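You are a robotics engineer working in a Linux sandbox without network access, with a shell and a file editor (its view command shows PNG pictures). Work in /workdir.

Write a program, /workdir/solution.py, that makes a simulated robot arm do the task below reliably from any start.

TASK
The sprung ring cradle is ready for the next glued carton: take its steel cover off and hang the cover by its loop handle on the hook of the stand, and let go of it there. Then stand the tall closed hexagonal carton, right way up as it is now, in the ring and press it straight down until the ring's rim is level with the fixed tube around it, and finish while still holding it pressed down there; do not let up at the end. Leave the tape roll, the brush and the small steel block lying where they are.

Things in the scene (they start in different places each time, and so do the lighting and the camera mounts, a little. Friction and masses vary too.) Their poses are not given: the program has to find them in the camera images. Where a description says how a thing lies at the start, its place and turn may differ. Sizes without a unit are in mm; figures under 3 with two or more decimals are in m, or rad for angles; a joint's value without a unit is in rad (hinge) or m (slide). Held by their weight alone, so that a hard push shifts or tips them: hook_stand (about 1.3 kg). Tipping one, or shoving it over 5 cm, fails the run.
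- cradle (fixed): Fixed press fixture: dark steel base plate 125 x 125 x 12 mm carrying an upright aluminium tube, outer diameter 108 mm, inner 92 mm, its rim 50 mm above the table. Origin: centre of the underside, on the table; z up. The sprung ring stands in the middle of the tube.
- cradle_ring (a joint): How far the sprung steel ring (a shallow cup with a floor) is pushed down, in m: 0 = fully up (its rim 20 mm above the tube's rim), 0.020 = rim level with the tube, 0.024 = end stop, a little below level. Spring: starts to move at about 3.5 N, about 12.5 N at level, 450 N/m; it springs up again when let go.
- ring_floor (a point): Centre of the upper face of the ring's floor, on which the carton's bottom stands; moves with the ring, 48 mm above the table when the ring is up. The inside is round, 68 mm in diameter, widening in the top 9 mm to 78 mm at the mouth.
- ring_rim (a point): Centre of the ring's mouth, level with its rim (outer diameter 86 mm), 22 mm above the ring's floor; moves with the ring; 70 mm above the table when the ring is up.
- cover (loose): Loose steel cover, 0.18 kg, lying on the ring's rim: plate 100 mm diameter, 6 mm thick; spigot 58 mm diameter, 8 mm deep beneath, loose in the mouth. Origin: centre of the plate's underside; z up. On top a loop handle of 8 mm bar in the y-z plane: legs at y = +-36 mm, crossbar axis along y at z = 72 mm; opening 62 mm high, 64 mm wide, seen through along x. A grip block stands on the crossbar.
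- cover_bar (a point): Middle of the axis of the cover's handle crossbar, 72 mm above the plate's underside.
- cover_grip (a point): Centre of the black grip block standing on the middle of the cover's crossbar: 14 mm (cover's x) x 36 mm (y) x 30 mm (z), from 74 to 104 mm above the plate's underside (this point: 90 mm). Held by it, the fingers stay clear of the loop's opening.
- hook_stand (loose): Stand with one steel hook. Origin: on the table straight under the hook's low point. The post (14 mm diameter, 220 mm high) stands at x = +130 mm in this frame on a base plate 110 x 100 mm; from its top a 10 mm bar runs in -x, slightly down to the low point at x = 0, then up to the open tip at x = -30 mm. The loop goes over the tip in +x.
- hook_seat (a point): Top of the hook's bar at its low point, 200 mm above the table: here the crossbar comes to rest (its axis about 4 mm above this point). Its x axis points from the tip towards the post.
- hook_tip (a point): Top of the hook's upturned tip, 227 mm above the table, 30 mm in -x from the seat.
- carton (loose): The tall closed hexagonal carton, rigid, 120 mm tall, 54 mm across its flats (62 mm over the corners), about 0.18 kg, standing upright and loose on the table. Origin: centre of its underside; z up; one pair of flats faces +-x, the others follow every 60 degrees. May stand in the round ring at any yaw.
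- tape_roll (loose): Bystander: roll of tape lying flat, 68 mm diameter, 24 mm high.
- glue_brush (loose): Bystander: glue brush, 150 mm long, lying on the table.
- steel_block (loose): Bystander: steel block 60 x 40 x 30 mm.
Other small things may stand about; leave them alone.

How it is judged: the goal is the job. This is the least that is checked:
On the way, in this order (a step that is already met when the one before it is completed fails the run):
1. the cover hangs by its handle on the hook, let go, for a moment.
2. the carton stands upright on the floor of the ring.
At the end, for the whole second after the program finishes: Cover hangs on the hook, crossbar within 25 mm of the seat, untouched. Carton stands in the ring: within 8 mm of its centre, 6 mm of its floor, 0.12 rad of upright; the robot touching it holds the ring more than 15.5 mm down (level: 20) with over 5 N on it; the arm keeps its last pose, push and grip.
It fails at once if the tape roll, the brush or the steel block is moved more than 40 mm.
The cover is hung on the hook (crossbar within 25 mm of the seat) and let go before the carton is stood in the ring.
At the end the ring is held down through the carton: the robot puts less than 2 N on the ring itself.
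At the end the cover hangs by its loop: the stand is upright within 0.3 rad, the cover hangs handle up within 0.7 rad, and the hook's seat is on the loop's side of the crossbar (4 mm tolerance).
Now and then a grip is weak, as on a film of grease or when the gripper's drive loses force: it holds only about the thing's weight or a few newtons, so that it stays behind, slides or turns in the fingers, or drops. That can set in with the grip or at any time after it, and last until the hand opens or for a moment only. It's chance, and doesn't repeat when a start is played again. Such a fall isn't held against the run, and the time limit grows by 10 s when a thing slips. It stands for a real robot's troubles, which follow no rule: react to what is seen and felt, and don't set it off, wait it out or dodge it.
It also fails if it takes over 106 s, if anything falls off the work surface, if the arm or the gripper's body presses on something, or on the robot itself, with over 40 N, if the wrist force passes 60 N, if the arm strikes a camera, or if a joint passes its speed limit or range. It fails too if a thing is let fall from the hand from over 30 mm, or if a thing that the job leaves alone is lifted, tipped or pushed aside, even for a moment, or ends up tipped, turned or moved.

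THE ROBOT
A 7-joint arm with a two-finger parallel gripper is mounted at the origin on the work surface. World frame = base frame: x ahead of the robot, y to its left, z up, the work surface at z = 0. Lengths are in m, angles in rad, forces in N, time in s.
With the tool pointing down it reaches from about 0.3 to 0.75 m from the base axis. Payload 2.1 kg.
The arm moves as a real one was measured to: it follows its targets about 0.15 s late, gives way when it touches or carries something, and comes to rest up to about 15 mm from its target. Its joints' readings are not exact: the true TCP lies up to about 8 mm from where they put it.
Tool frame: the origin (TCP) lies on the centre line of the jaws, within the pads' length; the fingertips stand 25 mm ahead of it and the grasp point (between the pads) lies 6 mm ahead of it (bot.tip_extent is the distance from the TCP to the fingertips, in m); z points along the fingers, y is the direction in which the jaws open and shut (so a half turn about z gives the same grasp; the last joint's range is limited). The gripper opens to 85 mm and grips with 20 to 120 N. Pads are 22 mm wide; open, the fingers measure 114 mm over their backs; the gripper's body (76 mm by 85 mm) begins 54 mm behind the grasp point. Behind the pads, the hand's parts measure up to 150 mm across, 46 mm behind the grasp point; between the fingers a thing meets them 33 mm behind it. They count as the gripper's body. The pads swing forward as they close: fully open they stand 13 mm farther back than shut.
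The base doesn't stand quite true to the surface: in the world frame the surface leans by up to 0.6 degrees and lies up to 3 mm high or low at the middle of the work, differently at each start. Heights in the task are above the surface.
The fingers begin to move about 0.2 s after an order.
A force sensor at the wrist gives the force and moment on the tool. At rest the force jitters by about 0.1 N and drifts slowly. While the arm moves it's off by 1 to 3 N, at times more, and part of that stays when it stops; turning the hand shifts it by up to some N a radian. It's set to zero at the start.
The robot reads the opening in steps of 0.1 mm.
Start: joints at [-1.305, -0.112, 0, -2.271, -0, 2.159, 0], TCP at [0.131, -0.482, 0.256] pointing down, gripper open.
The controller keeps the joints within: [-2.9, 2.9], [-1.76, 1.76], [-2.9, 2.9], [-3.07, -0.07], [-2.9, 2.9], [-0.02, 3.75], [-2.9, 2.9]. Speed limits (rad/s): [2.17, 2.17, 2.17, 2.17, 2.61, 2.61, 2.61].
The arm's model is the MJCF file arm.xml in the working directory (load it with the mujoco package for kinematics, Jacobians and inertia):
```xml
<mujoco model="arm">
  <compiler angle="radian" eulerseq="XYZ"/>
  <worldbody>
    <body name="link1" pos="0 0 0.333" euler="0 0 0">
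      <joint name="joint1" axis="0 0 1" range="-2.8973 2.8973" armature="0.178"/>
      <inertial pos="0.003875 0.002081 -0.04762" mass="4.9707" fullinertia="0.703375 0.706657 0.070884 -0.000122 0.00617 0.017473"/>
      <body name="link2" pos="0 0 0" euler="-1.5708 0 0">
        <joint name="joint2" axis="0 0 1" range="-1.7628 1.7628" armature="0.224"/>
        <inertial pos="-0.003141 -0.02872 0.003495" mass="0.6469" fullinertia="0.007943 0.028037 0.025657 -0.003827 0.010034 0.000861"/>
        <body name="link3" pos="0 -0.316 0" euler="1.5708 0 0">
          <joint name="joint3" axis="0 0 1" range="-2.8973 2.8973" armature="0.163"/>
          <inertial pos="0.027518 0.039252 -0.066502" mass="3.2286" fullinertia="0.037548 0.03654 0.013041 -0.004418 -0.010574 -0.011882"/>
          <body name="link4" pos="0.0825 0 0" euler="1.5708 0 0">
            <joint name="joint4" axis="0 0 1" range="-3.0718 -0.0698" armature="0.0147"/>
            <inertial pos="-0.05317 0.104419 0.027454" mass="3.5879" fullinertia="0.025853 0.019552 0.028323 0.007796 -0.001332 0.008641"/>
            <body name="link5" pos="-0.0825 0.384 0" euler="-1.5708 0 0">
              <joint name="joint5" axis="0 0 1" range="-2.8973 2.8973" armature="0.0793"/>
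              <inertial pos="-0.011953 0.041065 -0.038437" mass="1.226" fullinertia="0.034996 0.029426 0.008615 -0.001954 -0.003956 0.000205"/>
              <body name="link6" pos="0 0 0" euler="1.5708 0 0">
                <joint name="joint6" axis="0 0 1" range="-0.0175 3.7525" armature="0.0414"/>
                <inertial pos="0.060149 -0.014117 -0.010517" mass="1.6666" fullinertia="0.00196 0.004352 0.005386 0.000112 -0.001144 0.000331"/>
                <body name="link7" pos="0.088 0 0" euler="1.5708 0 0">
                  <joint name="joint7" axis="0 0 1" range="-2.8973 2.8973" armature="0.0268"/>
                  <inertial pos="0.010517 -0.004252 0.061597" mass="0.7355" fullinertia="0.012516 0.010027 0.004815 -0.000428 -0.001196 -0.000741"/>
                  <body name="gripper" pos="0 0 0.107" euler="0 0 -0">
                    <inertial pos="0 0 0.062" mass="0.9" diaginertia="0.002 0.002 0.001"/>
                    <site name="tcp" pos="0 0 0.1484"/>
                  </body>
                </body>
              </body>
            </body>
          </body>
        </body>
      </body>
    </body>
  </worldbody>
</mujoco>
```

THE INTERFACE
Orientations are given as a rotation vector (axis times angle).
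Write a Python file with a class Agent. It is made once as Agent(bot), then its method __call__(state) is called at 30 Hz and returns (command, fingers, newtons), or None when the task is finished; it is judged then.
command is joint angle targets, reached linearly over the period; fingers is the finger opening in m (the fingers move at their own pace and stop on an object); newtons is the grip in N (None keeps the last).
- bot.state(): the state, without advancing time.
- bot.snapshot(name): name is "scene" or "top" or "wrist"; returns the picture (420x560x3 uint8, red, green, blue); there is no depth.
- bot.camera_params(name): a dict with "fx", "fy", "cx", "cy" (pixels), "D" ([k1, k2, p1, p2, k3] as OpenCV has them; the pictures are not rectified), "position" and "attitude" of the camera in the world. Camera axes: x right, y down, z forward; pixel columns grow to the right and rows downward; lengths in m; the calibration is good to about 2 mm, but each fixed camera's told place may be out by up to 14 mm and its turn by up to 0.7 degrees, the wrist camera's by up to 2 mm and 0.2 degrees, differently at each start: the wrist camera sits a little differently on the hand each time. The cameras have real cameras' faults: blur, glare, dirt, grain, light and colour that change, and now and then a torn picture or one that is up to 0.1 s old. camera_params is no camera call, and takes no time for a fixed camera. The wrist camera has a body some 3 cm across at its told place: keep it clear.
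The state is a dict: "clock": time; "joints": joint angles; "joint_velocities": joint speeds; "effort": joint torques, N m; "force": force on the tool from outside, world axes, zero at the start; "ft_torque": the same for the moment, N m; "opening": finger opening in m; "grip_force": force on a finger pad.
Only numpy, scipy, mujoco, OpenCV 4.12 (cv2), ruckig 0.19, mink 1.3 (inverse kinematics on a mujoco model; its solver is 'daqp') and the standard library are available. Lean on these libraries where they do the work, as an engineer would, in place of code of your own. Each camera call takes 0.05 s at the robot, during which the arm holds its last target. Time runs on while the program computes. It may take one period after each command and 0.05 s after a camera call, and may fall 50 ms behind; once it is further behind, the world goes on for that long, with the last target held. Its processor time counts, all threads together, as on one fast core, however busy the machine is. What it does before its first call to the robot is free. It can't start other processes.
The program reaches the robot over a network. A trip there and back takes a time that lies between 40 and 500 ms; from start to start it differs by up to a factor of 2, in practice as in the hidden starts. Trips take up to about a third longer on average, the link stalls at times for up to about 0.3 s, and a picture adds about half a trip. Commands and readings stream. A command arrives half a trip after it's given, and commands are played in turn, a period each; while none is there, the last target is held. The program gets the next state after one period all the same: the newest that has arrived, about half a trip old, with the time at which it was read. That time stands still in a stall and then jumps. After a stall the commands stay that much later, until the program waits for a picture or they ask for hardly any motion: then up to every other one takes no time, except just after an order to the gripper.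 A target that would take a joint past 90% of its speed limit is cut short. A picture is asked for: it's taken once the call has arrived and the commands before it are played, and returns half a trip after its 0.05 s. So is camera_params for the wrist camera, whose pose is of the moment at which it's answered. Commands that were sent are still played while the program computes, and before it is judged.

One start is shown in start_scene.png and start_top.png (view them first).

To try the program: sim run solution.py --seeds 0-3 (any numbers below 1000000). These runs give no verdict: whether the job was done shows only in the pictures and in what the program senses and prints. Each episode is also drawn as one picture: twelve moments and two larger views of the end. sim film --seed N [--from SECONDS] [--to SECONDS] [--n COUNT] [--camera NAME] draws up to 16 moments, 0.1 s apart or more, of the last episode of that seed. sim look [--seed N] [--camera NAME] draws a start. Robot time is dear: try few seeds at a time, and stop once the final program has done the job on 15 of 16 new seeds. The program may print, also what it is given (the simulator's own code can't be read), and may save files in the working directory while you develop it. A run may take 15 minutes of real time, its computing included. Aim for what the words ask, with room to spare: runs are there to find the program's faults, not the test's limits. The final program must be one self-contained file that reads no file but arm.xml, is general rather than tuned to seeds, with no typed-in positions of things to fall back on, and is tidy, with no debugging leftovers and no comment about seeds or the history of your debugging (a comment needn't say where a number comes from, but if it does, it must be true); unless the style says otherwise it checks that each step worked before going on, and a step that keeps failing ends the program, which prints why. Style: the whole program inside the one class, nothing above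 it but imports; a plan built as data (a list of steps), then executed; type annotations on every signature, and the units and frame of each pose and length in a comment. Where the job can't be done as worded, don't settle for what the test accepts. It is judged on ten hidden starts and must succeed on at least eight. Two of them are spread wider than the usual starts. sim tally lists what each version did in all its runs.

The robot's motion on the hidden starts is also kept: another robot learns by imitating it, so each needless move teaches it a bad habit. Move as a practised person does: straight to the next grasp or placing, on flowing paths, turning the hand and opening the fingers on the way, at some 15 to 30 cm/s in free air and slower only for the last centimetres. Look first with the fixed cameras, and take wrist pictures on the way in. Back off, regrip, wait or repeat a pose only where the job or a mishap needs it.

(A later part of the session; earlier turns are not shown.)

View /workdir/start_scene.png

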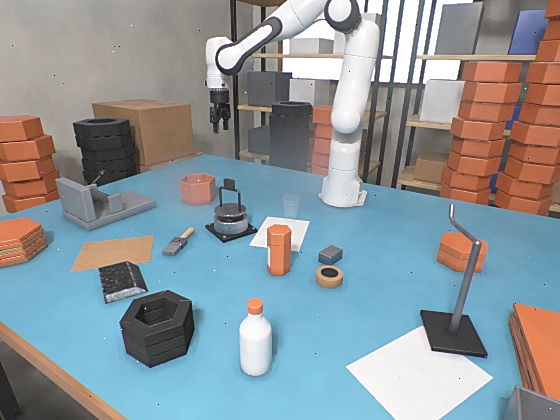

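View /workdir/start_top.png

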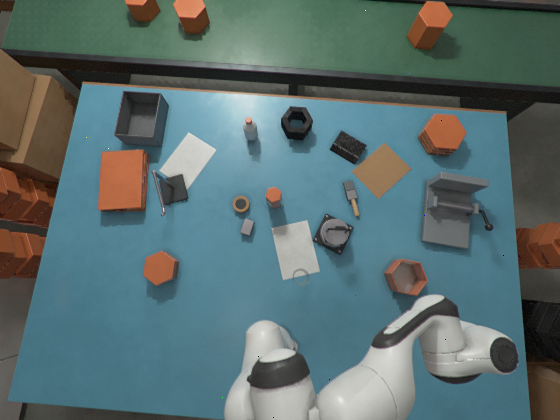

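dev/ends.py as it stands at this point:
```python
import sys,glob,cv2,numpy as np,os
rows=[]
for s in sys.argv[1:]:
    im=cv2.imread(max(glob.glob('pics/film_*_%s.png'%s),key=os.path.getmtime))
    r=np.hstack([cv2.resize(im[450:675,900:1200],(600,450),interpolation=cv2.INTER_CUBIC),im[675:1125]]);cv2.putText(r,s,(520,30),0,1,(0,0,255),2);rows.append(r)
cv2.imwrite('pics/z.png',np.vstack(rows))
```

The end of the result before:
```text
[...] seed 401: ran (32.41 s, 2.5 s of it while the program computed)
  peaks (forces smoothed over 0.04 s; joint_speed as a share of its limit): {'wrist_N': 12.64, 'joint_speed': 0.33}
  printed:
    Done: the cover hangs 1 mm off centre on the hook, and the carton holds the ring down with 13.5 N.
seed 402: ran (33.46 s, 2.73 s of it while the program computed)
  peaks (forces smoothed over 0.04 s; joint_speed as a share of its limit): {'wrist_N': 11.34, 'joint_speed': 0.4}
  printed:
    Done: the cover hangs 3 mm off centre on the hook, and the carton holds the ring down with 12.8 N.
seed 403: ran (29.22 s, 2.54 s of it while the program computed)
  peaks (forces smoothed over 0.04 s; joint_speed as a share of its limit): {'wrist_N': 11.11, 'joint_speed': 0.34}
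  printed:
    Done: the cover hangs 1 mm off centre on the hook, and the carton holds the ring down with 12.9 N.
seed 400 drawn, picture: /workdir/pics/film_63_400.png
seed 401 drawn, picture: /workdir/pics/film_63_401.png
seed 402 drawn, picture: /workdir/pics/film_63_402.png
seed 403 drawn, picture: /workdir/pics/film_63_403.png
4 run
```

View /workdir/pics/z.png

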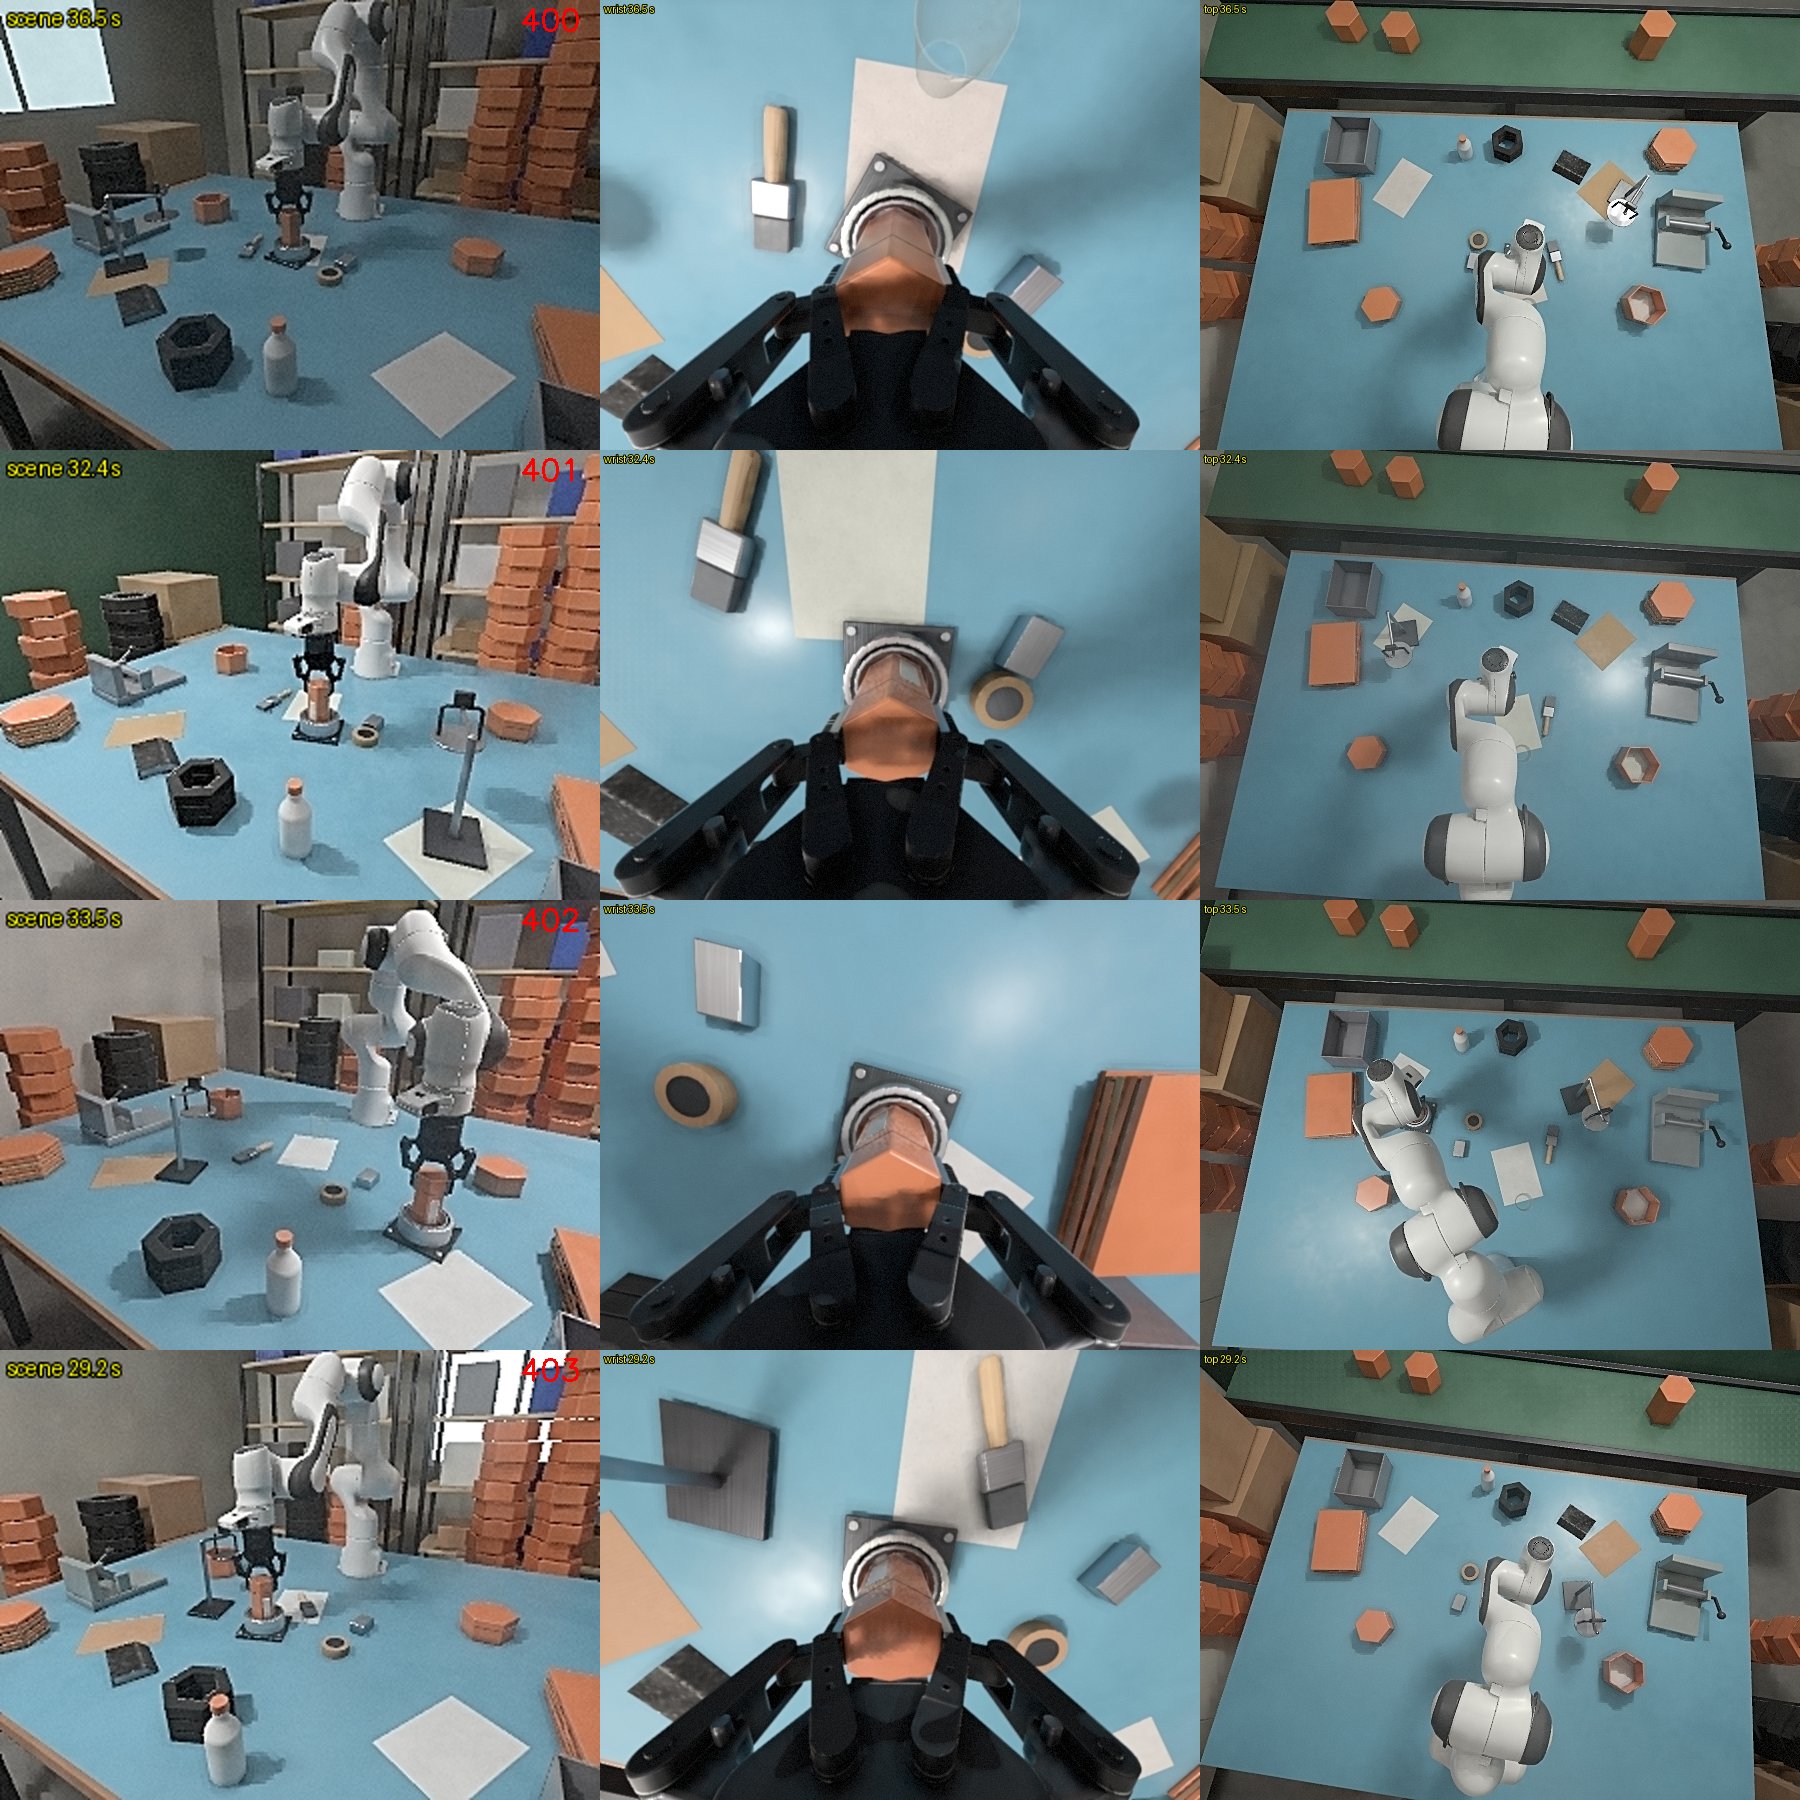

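```bash
cd /workdir && sim run solution.py --seeds 404-407 && python dev/ends.py 404 405 406 407
```

View /workdir/pics/z.png

```text
seed 404: ran (32.8 s, 2.19 s of it while the program computed)
  peaks (forces smoothed over 0.04 s; joint_speed as a share of its limit): {'wrist_N': 11.32, 'joint_speed': 0.35}
  printed:
    Done: the cover hangs 2 mm off centre on the hook, and the carton holds the ring down with 12.7 N.
seed 405: ran (35.67 s, 3.78 s of it while the program computed)
  peaks (forces smoothed over 0.04 s; joint_speed as a share of its limit): {'wrist_N': 11.41, 'joint_speed': 0.38}
  printed:
    Done: the cover hangs 1 mm off centre on the hook, and the carton holds the ring down with 13.0 N.
seed 406: ran (28.36 s, 2.17 s of it while the program computed)
  peaks (forces smoothed over 0.04 s; joint_speed as a share of its limit): {'wrist_N': 11.51, 'joint_speed': 0.32}
  printed:
    Done: the cover hangs 2 mm off centre on the hook, and the carton holds the ring down with 12.4 N.
seed 407: ran (34.1 s, 4.24 s of it while the program computed)
  peaks (forces smoothed over 0.04 s; joint_speed as a share of its limit): {'wrist_N': 11.69, 'joint_speed': 0.44}
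  printed:
    16.3 s: could not hang the cover: it hangs askew or off the seat
    Done: the cover hangs 8 mm off centre on the hook, and the carton holds the ring down with 13.0 N.
seed 404 drawn, picture: /workdir/pics/film_67_404.png
seed 405 drawn, picture: /workdir/pics/film_67_405.png
seed 406 drawn, picture: /workdir/pics/film_67_406.png
seed 407 drawn, picture: /workdir/pics/film_67_407.png
4 run
```

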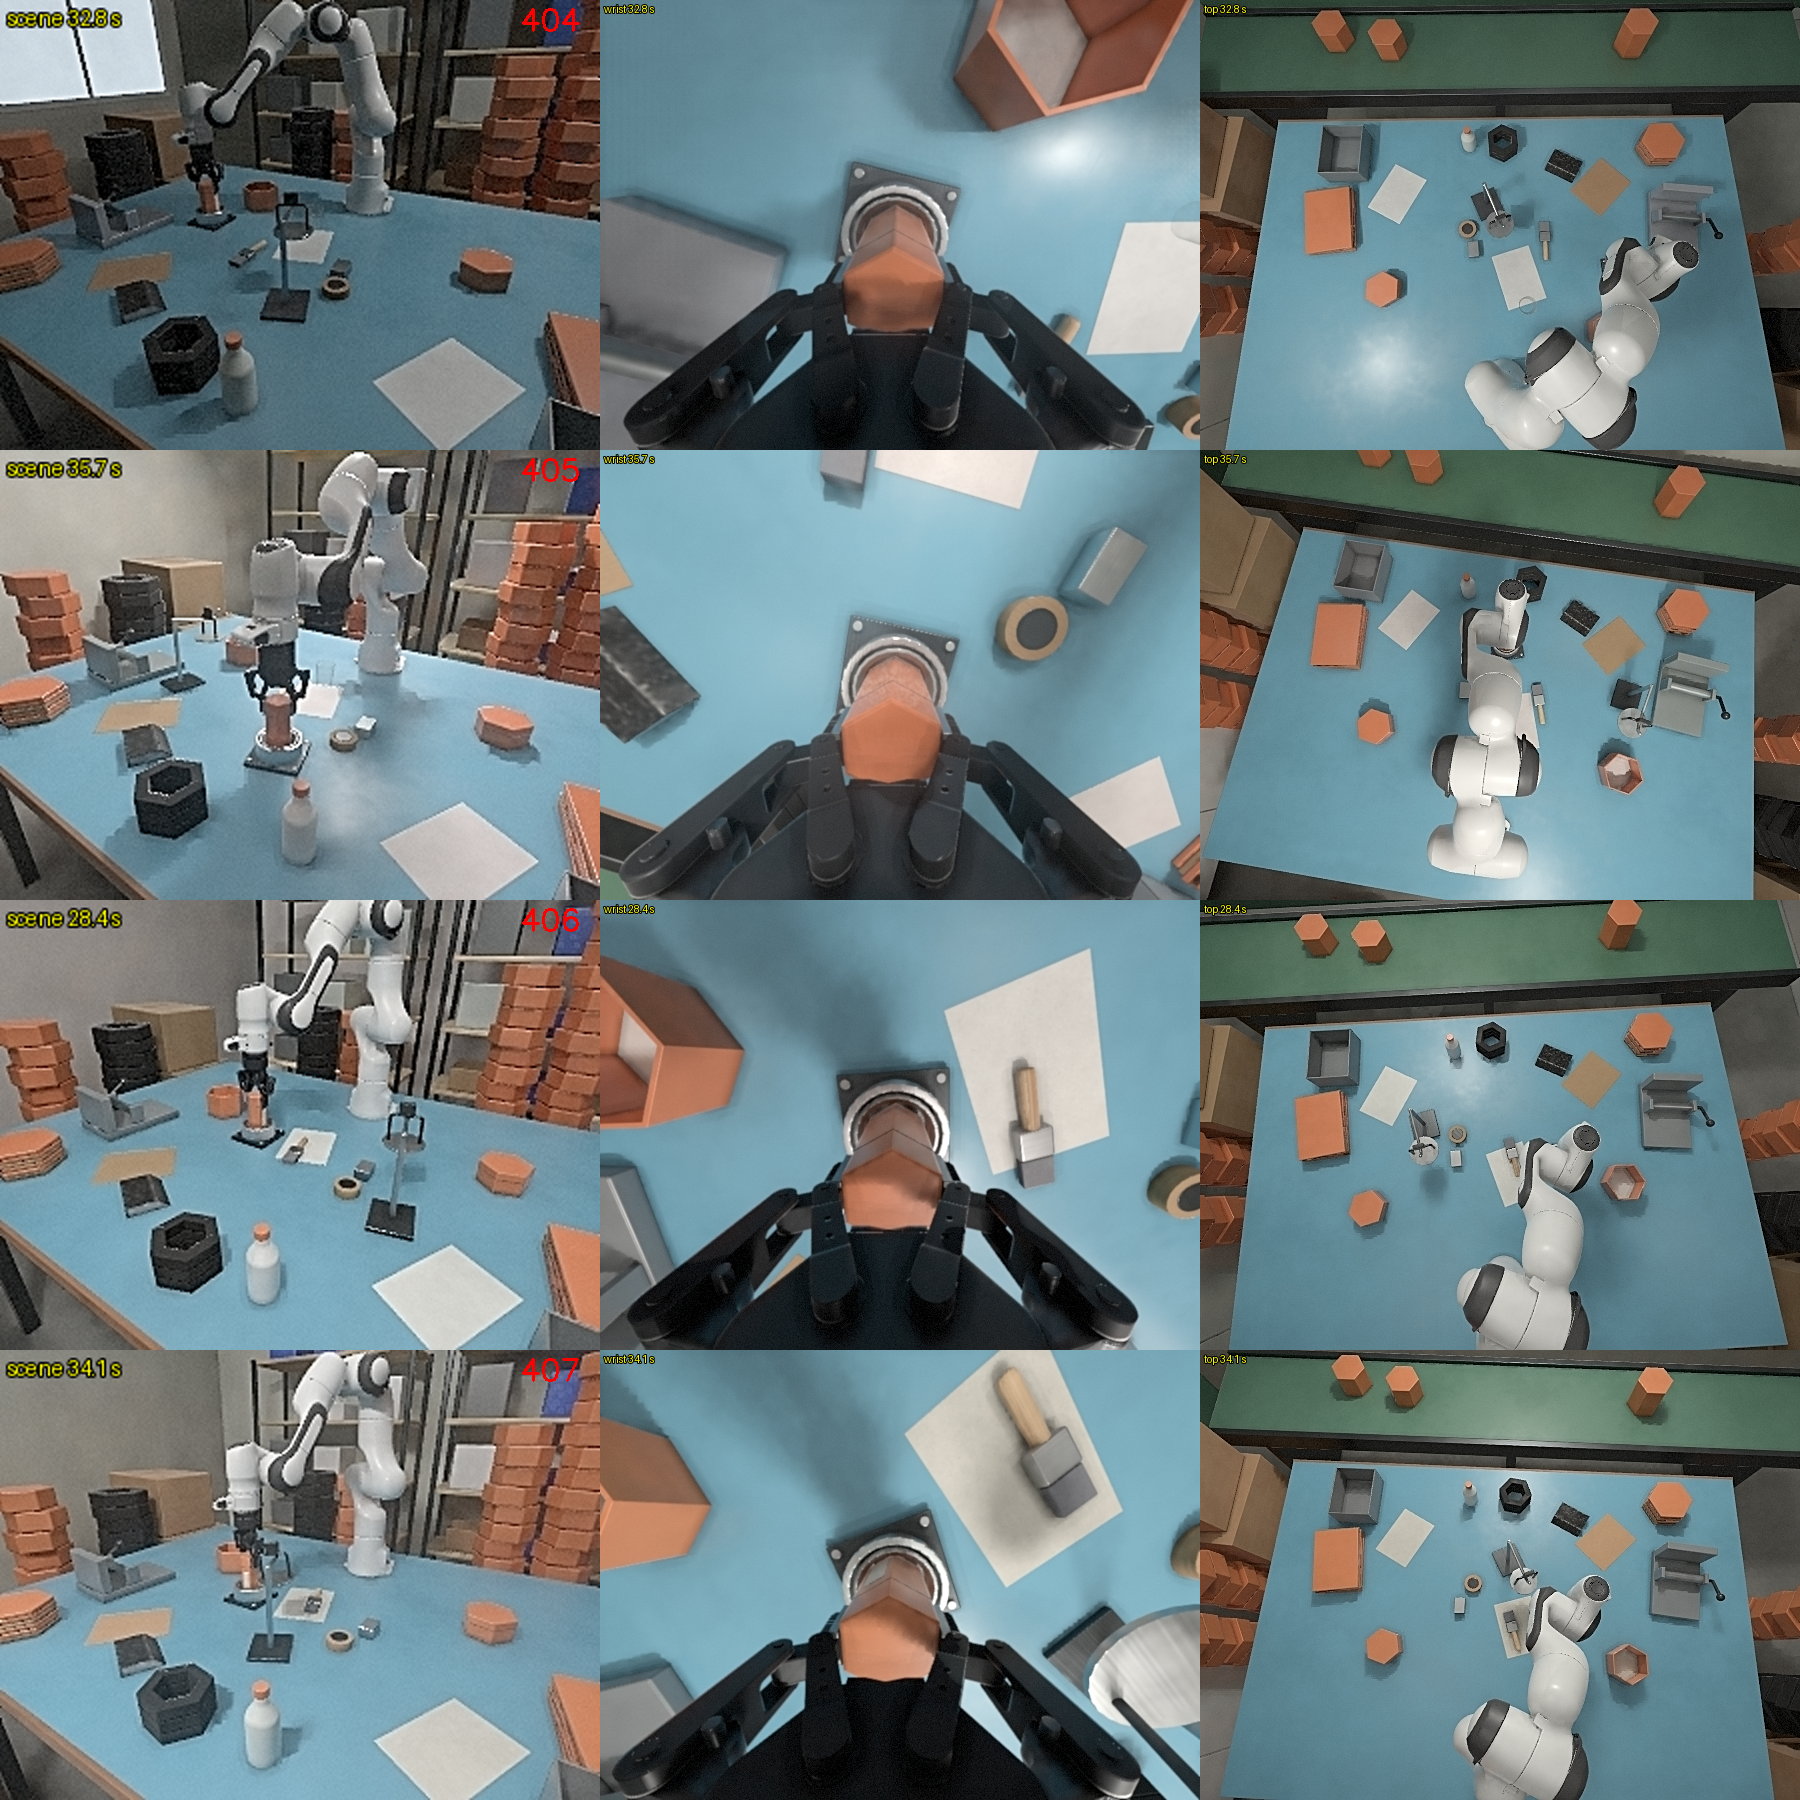

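```bash
cd /workdir && sim film --seed 407 --from 11 --to 22 --n 12 --camera wrist; python - <<'E'
import cv2,glob,os,numpy as np
f=max(glob.glob('pics/part_*_407.png'),key=os.path.getmtime);im=cv2.imread(f)
h,w=im.shape[0]//3,im.shape[1]//4
t=[cv2.resize(im[r*h+int(.3*h):r*h+int(.9*h),c*w+int(.35*w):c*w+int(.65*w)],(270,405),interpolation=cv2.INTER_CUBIC) for r in range(3) for c in range(4)]
cv2.imwrite('pics/y.png',np.vstack([np.hstack(t[:6]),np.hstack(t[6:])]))
E
sim film --seed 407 --from 23 --to 34.1 --n 12 --camera scene; python - <<'E'
import cv2,glob,os,numpy as np
f=max(glob.glob('pics/part_*_407.png'),key=os.path.getmtime);im=cv2.imread(f)
h,w=im.shape[0]//3,im.shape[1]//4
t=[cv2.resize(im[r*h+85:r*h+160,c*w+112:c*w+162],(270,405),interpolation=cv2.INTER_CUBIC) for r in range(3) for c in range(4)]
cv2.imwrite('pics/y.png',np.vstack([cv2.imread('pics/y.png'),np.hstack(t[:6]),np.hstack(t[6:])]))
E
```

View /workdir/pics/y.png

```text
picture: /workdir/pics/part_9_407.png
picture: /workdir/pics/part_10_407.png
```

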